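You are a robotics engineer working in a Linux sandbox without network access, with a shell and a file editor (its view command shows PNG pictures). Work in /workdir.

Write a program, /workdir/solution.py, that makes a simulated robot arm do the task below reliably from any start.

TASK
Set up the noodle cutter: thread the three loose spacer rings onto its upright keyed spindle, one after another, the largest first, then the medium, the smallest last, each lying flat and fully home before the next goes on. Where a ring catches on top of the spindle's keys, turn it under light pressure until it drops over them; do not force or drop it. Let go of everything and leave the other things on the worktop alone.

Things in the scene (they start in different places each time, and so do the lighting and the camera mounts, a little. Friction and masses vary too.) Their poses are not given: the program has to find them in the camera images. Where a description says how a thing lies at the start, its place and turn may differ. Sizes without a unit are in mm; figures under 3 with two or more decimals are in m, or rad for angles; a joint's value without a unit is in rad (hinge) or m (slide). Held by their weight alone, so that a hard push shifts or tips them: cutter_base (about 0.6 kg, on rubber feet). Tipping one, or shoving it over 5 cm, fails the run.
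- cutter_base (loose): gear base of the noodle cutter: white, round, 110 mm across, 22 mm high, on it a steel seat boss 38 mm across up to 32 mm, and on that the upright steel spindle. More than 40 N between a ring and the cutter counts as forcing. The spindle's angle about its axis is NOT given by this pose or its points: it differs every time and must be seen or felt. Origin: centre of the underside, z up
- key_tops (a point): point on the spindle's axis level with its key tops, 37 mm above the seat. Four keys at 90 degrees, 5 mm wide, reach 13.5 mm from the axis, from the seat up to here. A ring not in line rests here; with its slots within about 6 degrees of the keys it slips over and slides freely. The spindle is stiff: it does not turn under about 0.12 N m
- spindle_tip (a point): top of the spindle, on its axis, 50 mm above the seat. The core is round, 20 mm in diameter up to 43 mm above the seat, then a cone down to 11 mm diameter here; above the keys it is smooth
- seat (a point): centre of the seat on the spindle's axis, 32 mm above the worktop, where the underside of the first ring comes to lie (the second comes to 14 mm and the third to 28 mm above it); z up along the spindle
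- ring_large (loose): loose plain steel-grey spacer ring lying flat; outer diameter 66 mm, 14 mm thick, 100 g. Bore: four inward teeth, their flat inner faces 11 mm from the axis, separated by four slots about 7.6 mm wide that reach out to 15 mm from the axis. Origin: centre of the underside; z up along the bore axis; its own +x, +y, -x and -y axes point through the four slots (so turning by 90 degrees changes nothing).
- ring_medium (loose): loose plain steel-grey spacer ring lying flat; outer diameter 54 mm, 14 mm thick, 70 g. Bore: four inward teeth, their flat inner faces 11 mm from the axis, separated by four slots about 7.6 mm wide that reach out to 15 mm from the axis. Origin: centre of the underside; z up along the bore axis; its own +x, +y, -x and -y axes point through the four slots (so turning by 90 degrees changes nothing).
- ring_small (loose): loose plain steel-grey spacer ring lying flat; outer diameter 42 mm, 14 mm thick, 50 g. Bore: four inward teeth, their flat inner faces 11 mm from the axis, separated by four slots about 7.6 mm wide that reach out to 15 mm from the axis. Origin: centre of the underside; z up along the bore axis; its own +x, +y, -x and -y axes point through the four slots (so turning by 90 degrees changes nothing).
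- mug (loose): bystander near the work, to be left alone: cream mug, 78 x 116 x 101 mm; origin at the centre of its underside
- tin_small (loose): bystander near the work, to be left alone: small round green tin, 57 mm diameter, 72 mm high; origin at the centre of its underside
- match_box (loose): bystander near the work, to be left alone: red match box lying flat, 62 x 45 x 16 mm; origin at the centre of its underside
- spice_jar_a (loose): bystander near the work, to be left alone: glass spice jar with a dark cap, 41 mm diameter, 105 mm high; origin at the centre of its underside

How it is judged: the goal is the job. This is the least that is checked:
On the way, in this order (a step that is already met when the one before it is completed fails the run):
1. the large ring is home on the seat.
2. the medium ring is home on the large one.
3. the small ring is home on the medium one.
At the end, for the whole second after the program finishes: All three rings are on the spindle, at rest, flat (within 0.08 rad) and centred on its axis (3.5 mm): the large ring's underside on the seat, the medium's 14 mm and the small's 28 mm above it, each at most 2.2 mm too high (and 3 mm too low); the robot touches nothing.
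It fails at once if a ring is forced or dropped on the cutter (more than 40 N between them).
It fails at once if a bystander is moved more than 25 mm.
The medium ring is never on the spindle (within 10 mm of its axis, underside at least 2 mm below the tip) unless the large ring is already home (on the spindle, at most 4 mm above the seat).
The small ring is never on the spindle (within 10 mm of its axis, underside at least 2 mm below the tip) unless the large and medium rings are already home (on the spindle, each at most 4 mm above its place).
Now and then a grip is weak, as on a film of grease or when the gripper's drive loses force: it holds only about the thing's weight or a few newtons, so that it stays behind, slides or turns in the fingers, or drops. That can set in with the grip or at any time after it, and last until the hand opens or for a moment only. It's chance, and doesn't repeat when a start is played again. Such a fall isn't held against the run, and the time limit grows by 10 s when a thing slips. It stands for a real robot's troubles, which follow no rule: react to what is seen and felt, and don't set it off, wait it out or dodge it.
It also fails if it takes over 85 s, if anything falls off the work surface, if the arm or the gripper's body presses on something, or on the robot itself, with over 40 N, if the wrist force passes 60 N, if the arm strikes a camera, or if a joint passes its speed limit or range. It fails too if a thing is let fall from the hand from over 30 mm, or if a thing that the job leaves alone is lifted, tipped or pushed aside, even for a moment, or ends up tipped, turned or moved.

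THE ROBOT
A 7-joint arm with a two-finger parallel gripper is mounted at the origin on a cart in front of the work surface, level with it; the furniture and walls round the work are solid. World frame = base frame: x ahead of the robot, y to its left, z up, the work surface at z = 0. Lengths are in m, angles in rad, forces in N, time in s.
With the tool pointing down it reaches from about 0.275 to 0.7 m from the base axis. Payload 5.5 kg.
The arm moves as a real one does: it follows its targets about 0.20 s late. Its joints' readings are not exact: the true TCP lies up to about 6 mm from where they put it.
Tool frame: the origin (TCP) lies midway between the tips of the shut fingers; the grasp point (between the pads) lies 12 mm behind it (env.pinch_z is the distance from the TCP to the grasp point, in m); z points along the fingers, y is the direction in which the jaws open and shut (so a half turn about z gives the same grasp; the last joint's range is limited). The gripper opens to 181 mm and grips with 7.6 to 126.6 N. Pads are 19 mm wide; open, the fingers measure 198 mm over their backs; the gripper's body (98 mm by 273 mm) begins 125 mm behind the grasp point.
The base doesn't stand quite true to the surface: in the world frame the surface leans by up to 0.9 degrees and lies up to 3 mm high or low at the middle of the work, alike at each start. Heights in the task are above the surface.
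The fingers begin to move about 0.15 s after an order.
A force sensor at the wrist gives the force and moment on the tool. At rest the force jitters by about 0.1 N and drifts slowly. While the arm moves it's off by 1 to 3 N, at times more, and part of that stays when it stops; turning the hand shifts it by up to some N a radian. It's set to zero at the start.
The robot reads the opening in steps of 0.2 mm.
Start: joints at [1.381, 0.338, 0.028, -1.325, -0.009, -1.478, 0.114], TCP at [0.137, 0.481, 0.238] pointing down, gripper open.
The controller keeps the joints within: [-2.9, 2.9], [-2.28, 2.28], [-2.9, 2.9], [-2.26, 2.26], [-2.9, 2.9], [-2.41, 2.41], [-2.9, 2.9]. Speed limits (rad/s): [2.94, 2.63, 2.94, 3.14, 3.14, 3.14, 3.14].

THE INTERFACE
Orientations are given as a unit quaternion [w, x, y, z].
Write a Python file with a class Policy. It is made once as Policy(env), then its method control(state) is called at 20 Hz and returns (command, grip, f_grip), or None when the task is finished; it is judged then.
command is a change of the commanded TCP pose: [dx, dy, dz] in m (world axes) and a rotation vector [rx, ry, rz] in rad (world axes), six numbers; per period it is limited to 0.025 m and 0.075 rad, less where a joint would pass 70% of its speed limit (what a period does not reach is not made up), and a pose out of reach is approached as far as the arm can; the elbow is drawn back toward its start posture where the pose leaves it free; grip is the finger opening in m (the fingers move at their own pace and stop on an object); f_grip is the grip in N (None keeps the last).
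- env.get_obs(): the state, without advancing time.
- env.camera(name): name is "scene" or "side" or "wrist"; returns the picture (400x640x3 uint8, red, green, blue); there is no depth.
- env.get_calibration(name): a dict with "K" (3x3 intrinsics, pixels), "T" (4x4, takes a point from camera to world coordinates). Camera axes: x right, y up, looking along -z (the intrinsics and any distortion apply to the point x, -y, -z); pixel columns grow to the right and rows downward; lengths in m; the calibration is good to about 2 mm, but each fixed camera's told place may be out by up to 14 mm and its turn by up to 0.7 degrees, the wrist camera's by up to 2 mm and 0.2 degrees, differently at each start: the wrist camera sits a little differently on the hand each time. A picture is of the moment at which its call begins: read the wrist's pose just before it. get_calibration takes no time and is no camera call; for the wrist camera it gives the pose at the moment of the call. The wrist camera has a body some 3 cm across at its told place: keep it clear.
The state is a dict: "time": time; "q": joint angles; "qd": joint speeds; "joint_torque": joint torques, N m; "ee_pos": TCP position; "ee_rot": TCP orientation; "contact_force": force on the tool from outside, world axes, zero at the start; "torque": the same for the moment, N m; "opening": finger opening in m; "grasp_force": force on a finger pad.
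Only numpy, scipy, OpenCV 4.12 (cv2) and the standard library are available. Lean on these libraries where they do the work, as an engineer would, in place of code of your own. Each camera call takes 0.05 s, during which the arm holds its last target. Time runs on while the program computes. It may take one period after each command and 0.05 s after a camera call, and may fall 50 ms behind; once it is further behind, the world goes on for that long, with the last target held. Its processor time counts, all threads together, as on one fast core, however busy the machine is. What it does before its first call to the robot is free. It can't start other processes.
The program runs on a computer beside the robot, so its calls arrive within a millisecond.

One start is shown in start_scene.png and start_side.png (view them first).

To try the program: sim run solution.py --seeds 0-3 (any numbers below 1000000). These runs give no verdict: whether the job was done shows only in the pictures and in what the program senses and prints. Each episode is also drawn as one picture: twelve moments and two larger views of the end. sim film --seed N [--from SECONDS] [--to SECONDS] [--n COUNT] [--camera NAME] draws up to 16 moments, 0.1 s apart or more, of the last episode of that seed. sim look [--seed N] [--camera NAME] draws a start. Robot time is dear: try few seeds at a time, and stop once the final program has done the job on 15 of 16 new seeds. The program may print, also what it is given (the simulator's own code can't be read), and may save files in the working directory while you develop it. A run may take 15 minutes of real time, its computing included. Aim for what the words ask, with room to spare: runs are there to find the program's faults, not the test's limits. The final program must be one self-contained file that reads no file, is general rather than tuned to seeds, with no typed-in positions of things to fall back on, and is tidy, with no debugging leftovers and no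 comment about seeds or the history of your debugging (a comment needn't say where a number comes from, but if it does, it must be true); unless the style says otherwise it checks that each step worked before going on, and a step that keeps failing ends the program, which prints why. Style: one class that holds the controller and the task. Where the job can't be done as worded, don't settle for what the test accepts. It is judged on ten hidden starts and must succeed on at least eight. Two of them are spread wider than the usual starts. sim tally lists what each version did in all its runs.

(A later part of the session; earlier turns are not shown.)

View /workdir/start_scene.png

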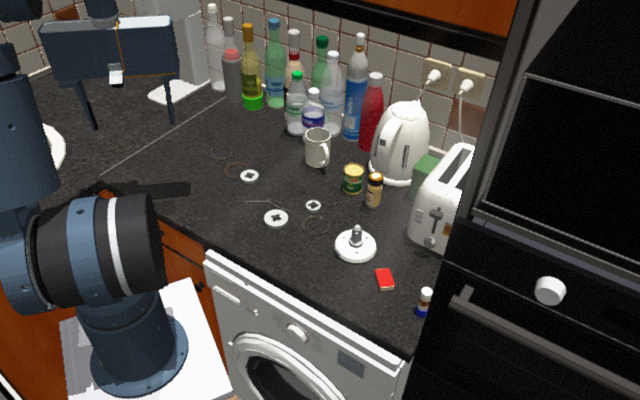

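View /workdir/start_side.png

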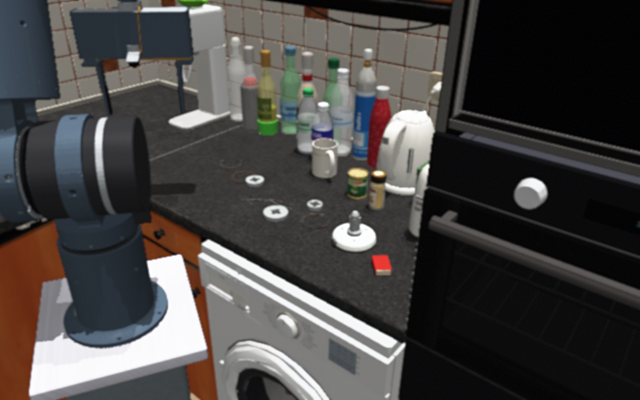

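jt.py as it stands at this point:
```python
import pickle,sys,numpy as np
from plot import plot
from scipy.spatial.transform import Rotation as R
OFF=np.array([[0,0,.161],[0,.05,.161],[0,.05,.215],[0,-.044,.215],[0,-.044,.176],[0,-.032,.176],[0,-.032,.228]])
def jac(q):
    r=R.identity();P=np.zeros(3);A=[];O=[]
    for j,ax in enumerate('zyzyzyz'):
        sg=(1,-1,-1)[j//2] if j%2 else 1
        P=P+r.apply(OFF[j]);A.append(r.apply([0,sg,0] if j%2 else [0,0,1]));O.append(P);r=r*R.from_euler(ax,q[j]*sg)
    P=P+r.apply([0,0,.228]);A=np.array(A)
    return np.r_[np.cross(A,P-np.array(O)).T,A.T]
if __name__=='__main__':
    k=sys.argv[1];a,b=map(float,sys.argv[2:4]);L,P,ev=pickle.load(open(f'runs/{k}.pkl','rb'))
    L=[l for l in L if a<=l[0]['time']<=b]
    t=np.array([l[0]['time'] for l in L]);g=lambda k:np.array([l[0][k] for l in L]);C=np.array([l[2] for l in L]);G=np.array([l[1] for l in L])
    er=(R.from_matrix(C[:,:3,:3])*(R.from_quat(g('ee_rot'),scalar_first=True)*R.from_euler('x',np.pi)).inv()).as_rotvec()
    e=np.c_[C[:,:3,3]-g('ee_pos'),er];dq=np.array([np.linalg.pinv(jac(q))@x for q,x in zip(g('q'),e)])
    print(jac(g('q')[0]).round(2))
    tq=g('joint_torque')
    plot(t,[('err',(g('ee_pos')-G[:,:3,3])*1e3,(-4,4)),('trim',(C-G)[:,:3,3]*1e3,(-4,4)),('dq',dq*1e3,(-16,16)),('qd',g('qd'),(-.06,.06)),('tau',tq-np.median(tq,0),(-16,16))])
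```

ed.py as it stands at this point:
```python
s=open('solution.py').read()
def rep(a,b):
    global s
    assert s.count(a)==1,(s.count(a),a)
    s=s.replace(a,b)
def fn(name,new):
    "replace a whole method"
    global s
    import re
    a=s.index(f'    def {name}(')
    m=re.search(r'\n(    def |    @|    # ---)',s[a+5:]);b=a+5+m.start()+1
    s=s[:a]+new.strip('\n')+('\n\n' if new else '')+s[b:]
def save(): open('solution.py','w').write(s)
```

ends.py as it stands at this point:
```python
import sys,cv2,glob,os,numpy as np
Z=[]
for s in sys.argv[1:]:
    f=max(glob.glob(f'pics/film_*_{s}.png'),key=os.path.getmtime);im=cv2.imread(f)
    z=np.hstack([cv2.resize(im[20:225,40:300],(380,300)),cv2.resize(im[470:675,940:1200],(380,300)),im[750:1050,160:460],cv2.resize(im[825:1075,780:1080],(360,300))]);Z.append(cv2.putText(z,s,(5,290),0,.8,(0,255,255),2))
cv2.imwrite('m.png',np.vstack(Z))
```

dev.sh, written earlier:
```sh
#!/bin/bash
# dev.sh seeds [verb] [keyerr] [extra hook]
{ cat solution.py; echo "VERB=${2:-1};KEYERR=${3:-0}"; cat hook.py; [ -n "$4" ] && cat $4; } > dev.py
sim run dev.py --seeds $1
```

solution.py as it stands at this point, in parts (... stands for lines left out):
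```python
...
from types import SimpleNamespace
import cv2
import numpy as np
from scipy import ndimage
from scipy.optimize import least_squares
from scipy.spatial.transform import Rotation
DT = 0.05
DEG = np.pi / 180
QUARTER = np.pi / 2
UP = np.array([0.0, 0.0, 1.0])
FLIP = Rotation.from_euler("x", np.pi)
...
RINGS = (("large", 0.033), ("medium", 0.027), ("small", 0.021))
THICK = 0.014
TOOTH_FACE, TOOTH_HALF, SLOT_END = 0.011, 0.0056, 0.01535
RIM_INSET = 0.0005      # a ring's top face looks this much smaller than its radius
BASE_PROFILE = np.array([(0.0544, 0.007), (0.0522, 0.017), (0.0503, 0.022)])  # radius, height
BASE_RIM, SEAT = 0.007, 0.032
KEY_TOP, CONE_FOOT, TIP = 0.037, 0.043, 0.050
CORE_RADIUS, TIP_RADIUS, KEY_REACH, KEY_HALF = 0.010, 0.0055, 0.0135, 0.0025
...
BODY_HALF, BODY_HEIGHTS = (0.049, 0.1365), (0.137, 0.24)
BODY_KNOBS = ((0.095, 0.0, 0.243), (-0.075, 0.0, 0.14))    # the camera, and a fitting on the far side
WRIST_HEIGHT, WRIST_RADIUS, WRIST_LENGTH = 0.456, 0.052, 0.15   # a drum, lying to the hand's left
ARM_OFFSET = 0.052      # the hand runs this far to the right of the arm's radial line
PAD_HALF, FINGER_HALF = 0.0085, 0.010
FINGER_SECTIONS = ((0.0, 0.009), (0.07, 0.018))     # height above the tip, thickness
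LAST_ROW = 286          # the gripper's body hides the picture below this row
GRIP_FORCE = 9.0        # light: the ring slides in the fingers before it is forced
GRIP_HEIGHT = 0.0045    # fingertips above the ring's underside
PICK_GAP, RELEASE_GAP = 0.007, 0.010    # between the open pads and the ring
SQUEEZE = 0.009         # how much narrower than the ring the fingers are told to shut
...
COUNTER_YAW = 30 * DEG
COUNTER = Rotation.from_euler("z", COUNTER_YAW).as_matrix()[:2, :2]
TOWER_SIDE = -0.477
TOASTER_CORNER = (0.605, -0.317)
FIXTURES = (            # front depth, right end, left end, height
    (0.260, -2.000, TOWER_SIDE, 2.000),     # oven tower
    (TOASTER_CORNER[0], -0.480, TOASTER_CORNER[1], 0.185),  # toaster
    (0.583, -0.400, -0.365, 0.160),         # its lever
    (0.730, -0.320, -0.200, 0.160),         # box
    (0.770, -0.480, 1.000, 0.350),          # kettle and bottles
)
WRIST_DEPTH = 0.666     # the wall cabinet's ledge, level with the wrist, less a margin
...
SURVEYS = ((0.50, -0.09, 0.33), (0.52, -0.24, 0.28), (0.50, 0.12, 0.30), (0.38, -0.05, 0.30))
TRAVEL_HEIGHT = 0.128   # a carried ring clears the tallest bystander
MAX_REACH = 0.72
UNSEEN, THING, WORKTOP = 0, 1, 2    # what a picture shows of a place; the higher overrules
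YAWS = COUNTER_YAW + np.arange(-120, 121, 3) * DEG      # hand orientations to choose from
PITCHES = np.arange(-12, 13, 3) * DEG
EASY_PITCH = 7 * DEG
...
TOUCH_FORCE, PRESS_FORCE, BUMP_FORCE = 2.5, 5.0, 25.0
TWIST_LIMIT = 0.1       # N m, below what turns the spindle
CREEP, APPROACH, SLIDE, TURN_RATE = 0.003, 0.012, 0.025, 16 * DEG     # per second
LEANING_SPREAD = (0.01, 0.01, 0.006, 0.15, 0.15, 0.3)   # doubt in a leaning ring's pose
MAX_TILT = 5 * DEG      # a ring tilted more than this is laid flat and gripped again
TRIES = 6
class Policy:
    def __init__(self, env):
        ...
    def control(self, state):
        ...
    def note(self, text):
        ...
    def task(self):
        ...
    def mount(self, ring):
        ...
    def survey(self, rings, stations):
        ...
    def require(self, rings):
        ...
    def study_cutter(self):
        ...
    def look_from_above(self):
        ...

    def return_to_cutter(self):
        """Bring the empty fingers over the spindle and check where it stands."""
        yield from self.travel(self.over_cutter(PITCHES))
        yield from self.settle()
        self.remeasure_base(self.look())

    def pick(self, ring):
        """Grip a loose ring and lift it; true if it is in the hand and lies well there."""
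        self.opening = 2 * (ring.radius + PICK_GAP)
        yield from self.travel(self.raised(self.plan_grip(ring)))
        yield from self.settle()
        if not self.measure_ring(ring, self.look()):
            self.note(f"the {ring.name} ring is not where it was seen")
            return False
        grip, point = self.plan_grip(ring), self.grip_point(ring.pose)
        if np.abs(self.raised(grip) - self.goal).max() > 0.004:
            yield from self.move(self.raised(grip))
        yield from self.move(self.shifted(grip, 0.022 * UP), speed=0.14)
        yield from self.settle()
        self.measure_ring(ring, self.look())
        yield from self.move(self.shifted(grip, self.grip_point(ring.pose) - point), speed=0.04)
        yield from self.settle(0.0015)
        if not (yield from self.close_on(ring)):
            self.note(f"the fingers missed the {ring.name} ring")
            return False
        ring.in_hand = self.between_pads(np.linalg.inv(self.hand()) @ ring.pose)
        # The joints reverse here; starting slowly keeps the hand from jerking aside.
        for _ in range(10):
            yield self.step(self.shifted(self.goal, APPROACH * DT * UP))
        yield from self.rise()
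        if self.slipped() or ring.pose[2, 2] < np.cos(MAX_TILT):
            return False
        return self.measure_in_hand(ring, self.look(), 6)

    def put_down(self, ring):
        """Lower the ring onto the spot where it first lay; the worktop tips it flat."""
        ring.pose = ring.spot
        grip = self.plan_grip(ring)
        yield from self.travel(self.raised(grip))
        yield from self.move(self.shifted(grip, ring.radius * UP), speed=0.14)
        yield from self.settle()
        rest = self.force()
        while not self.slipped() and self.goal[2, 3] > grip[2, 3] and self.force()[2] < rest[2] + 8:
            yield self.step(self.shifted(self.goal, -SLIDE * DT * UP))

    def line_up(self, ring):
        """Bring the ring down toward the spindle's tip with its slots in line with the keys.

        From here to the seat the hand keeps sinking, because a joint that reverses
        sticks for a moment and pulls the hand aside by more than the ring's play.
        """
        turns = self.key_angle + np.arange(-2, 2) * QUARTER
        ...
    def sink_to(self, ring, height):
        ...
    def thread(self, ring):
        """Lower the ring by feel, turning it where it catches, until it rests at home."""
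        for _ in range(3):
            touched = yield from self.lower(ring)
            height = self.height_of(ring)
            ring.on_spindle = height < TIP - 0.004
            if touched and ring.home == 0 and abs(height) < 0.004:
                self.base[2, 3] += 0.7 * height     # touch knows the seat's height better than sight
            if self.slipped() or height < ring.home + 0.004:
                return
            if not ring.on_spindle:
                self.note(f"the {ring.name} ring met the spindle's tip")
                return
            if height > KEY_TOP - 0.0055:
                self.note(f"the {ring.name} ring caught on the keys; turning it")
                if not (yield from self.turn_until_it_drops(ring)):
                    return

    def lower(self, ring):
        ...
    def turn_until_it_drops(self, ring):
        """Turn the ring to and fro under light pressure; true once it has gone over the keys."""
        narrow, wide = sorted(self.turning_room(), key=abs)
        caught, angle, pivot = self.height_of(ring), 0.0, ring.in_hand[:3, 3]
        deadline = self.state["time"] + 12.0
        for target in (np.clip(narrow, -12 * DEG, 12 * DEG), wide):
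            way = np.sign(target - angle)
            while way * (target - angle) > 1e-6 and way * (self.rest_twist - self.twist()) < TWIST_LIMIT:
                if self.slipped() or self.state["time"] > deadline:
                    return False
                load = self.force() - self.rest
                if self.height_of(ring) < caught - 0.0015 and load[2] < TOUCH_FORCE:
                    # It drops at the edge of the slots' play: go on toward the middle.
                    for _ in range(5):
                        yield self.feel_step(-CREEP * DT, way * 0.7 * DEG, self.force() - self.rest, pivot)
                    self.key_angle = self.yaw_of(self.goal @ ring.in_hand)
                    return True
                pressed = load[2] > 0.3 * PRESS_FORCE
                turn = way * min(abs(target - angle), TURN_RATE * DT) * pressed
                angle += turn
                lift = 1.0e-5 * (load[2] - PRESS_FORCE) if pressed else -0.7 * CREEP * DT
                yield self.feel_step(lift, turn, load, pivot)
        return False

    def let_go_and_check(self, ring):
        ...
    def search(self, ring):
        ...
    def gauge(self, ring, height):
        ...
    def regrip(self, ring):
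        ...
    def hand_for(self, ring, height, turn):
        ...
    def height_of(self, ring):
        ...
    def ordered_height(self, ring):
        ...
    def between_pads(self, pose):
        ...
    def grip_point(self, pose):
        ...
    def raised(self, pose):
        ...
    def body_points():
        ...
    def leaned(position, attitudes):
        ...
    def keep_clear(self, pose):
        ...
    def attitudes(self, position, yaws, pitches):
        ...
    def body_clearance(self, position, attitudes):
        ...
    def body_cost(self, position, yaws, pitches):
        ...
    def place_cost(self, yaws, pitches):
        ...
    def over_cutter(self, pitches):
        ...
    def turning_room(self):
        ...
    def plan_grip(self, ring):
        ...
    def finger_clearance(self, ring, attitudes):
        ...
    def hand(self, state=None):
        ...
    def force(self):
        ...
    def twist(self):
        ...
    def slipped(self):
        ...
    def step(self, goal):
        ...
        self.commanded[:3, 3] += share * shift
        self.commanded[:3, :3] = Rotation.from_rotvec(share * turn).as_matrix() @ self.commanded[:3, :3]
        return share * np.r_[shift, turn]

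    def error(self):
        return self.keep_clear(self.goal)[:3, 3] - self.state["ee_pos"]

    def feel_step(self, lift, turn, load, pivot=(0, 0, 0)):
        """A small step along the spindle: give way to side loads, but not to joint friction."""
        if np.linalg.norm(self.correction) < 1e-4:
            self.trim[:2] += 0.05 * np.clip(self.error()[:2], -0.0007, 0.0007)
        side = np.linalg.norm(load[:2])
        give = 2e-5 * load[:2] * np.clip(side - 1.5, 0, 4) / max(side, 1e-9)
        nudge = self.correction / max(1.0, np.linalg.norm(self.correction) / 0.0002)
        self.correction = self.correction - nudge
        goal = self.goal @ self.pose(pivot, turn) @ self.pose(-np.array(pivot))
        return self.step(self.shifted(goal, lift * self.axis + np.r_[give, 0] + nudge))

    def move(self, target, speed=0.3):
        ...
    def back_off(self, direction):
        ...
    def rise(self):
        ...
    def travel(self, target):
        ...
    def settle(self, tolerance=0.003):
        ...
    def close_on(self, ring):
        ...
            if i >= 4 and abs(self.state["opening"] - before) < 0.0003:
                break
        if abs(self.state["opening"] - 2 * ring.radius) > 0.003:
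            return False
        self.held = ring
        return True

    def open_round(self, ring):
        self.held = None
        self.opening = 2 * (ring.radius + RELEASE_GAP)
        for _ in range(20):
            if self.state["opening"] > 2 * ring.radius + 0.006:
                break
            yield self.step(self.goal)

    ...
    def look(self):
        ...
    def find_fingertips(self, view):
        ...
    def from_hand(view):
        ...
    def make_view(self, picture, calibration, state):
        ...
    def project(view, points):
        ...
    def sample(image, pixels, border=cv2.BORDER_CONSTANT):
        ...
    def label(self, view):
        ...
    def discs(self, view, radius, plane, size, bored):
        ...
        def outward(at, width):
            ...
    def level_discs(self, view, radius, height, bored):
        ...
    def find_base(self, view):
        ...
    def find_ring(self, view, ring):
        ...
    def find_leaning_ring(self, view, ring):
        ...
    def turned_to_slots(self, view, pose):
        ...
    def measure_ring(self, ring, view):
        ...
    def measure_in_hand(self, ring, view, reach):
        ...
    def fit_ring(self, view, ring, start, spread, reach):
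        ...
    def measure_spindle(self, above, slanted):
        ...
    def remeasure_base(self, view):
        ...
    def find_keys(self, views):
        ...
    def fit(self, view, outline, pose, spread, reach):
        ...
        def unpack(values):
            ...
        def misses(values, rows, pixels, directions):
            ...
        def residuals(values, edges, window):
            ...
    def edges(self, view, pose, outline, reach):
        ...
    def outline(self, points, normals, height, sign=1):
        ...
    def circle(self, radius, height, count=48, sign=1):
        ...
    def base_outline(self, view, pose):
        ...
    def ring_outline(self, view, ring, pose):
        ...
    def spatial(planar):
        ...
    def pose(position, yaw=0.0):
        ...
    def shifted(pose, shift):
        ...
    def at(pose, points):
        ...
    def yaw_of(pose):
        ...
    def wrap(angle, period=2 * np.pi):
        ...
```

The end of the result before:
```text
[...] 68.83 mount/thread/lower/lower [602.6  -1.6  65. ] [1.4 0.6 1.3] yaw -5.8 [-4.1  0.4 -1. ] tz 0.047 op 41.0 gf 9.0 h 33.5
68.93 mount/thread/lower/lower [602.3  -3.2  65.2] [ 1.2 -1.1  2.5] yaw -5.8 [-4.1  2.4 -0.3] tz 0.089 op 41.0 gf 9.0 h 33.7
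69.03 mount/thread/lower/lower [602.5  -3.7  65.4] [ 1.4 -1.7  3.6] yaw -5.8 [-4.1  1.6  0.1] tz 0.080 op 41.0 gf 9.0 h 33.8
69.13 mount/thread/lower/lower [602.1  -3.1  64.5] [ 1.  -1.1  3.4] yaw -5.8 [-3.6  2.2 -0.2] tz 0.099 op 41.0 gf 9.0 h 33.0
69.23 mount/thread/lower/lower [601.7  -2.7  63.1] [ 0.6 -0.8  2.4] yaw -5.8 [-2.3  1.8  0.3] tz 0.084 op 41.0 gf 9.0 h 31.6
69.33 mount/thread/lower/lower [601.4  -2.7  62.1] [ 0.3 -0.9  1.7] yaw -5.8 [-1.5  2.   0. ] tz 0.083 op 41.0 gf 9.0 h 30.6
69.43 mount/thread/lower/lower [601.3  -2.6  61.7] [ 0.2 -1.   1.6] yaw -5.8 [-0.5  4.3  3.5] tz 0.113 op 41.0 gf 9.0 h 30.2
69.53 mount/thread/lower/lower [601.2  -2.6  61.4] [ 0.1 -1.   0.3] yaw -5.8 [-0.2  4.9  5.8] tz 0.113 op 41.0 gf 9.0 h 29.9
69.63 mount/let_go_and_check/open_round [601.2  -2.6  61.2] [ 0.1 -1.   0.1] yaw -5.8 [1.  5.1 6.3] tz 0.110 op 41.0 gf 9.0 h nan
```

```bash
cd /workdir; python3 jt.py 12 64.5 69.7
```

View /workdir/m.png

```text
[[ 0.   -0.25  0.07  0.58 -0.08  0.45  0.  ]
 [ 0.6  -0.01  0.63  0.04  0.42  0.06  0.  ]
 [-0.   -0.6  -0.08  0.33 -0.06  0.    0.  ]
 [ 0.   -0.04  0.61  0.1   0.92  0.12  0.  ]
 [ 0.    1.    0.02 -0.99  0.11 -0.99  0.  ]
 [ 1.    0.    0.79 -0.05 -0.37  0.   -1.  ]]
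```

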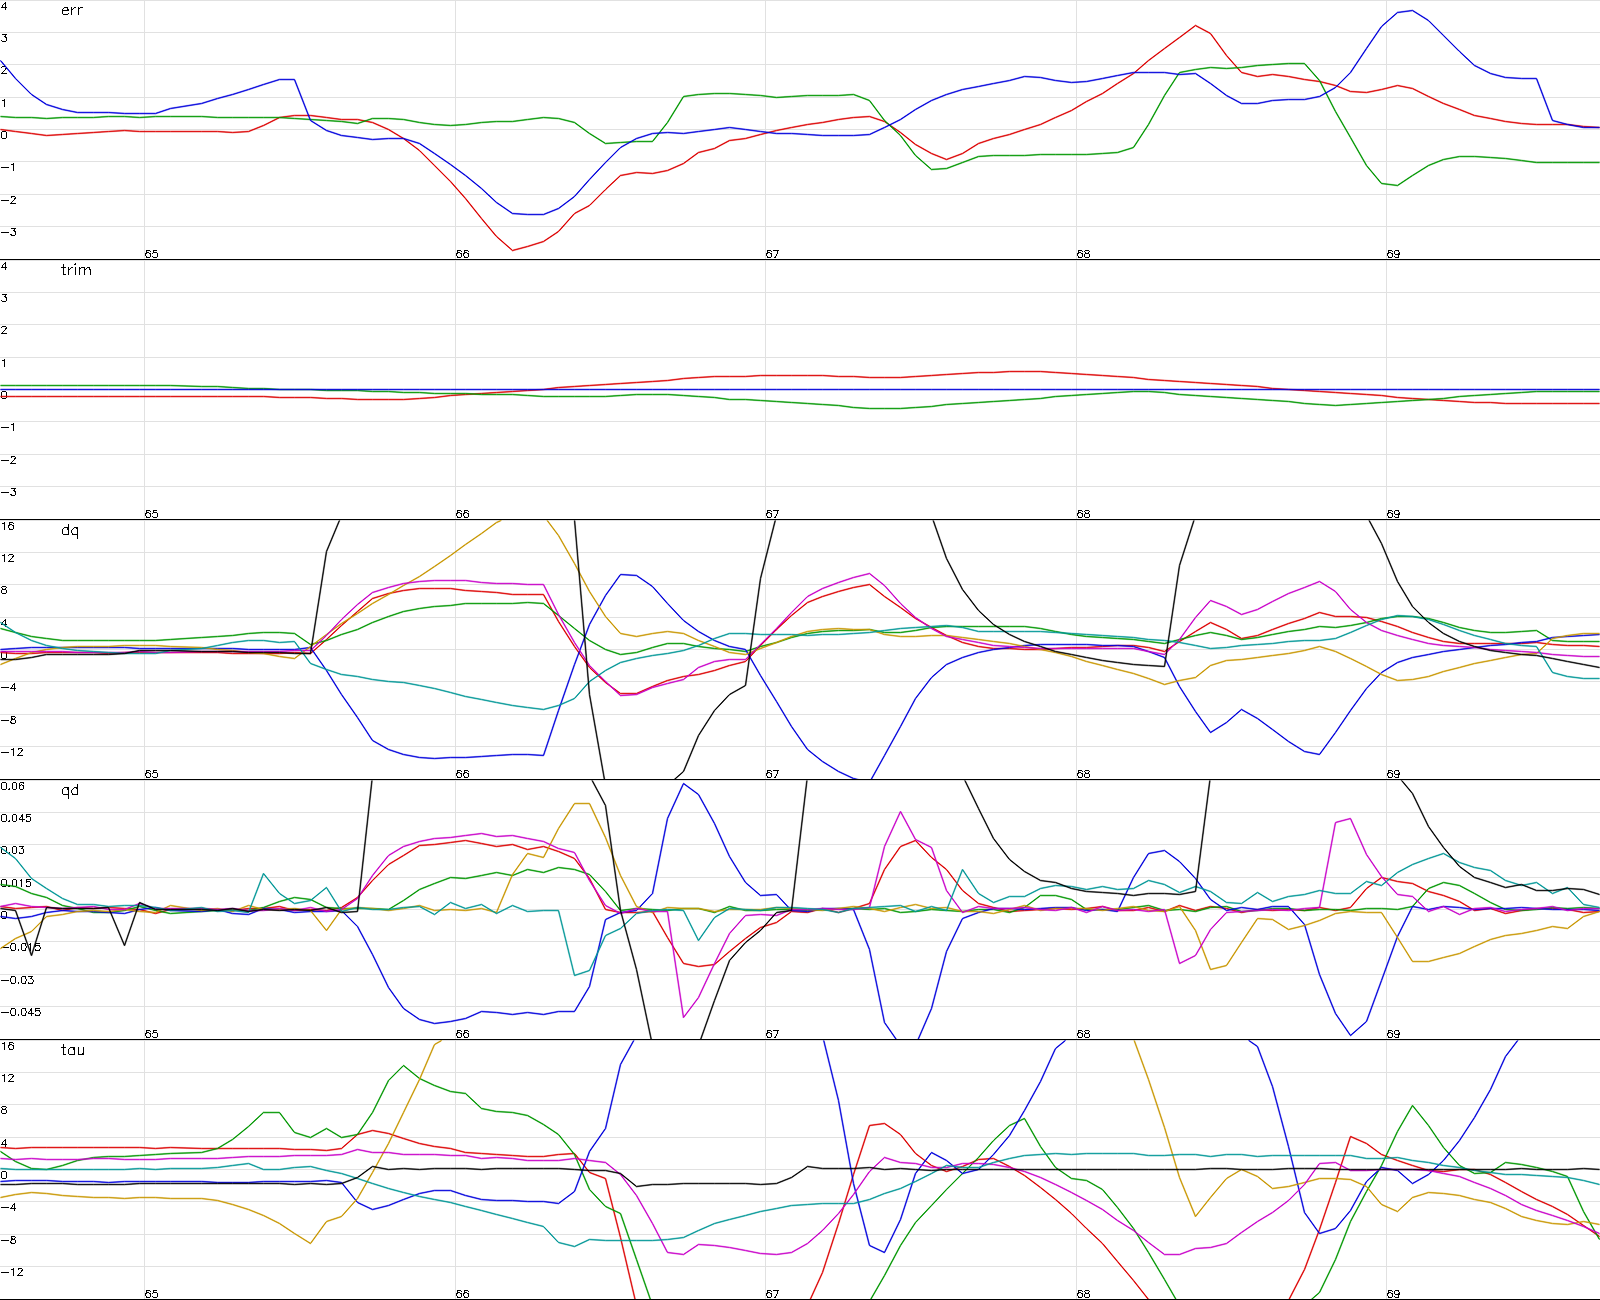

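```bash
cd /workdir; python3 - <<'E'
import ed,re
from ed import rep,fn
fn('pick','''
    def pick(self, ring):
        """Grip a loose ring and lift it; true if it is in the hand and lies well there."""
        self.opening = 2 * (ring.radius + PICK_GAP)
        yield from self.travel(self.raised(self.plan_grip(ring)))
        yield from self.settle()
        if not self.measure_ring(ring, self.look()):
            self.note(f"the {ring.name} ring is not where it was seen")
            return False
        grip = self.plan_grip(ring)
        if np.abs(self.raised(grip) - self.goal).max() > 0.004:
            yield from self.move(self.raised(grip))
        grip = self.shifted(grip, -self.grip_point(ring.pose))
        for tries_left in (2, 1, 0):
            if not (yield from self.take_hold(ring, grip)):
                self.note(f"the fingers missed the {ring.name} ring")
                return False
            if self.state["grasp_force"] > 0.9 * GRIP_FORCE or not tries_left:
                break
            self.note(f"the grip on the {ring.name} ring is weak; gripping again")
            yield from self.open_round(ring, PICK_GAP)
        yield from self.rise()
        if self.slipped() or ring.pose[2, 2] < np.cos(MAX_TILT):
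            return False
        return self.measure_in_hand(ring, self.look(), 6)

    def take_hold(self, ring, grip):
        """Shut the fingers on a loose ring and take its weight; grip is relative to the grip point."""
        yield from self.move(self.shifted(grip, self.grip_point(ring.pose) + 0.022 * UP), speed=0.14)
        yield from self.settle()
        self.measure_ring(ring, self.look())
        yield from self.move(self.shifted(grip, self.grip_point(ring.pose)), speed=0.04)
        yield from self.settle(0.0015)
        if not (yield from self.close_on(ring)):
            return False
        ring.in_hand = self.between_pads(np.linalg.inv(self.hand()) @ ring.pose)
        # The joints reverse here; starting slowly keeps the hand from jerking aside.
        for _ in range(10):
            yield self.step(self.shifted(self.goal, APPROACH * DT * UP))
        return True
''')
rep("def open_round(self, ring):","def open_round(self, ring, gap=RELEASE_GAP):")
rep("2 * (ring.radius + RELEASE_GAP)","2 * (ring.radius + gap)")
rep("caught, angle, pivot = self.height_of(ring), 0.0, ring.in_hand[:3, 3]","caught, angle = self.height_of(ring), 0.0")
rep("""                if self.height_of(ring) < caught - 0.0015 and load[2] < TOUCH_FORCE:
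""","""                if load[2] > TOUCH_FORCE:
                    caught = self.height_of(ring)
                elif self.height_of(ring) < caught - 0.0018:
""")
rep("self.force() - self.rest, pivot)","self.force() - self.rest)")
rep("self.feel_step(lift, turn, load, pivot)","self.feel_step(lift, turn, load)")
rep("def feel_step(self, lift, turn, load, pivot=(0, 0, 0)):","def feel_step(self, lift, turn, load):")
rep("""        goal = self.goal @ self.pose(pivot, turn) @ self.pose(-np.array(pivot))
""","""        centre = self.at(self.goal, self.held.in_hand[:3, 3] if self.held else np.zeros(3))
        goal = self.pose(centre, turn) @ self.pose(-centre) @ self.goal
""")
rep("A small step along the spindle:","A small step along and about the spindle:")
rep("""        for _ in range(3):
            touched""","""        for _ in range(4):
            touched""")
ed.save()
E
./dev.sh 32 0 -30; sim run solution.py --seeds 200-203;  python3 ends.py 32 200 201 202 203
```

View /workdir/m.png

```text
seed 32: ran (57.84 s, 0.14 s of it while the program computed)
  peaks (forces smoothed over 0.04 s; joint_speed as a share of its limit): {'wrist_N': 17.11, 'joint_speed': 0.3}
  printed:
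       13.5 lowered large h-home 39.3 side max 0.8 gave [ 0.01 -0.  ]
     13.5 s  the large ring caught on the keys; turning it
       24.7 lowered large h-home -0.9 side max 4.2 gave [ 0.15 -0.04]
     26.9 s  the large ring is home
       40.3 lowered medium h-home 3.1 side max 3.1 gave [0.23 0.03]
     42.4 s  the medium ring is home
       54.1 lowered small h-home 2.7 side max 0.9 gave [ 0.01 -0.01]
     56.2 s  the small ring is home
    All three rings are home.
    log 13
seed 32 drawn, picture: /workdir/pics/film_25_32.png
1 run
seed 200: ran (51.33 s, 0.13 s of it while the program computed)
  peaks (forces smoothed over 0.04 s; joint_speed as a share of its limit): {'wrist_N': 18.13, 'joint_speed': 0.32}
  printed:
     19.5 s  the large ring is home
     34.6 s  the medium ring is home
     49.7 s  the small ring is home
    All three rings are home.
seed 201: ran (53.98 s, 0.12 s of it while the program computed)
  peaks (forces smoothed over 0.04 s; joint_speed as a share of its limit): {'wrist_N': 10.3, 'joint_speed': 0.56}
  printed:
     20.8 s  the large ring is home
     35.8 s  the medium ring is home
     39.9 s  the grip on the small ring is weak; gripping again
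     52.4 s  the small ring is home
    All three rings are home.
seed 202: ran (52.02 s, 0.12 s of it while the program computed)
  peaks (forces smoothed over 0.04 s; joint_speed as a share of its limit): {'wrist_N': 14.31, 'joint_speed': 0.41}
  printed:
     19.6 s  the large ring is home
     36.1 s  the medium ring is home
     50.4 s  the small ring is home
    All three rings are home.
seed 203: ran (52.0 s, 0.1 s of it while the program computed)
  peaks (forces smoothed over 0.04 s; joint_speed as a share of its limit): {'wrist_N': 13.35, 'joint_speed': 0.3}
  printed:
     20.4 s  the large ring is home
     36.5 s  the medium ring is home
     50.4 s  the small ring is home
    All three rings are home.
seed 200 drawn, picture: /workdir/pics/film_29_200.png
seed 201 drawn, picture: /workdir/pics/film_29_201.png
seed 202 drawn, picture: /workdir/pics/film_29_202.png
seed 203 drawn, picture: /workdir/pics/film_29_203.png
4 run
```

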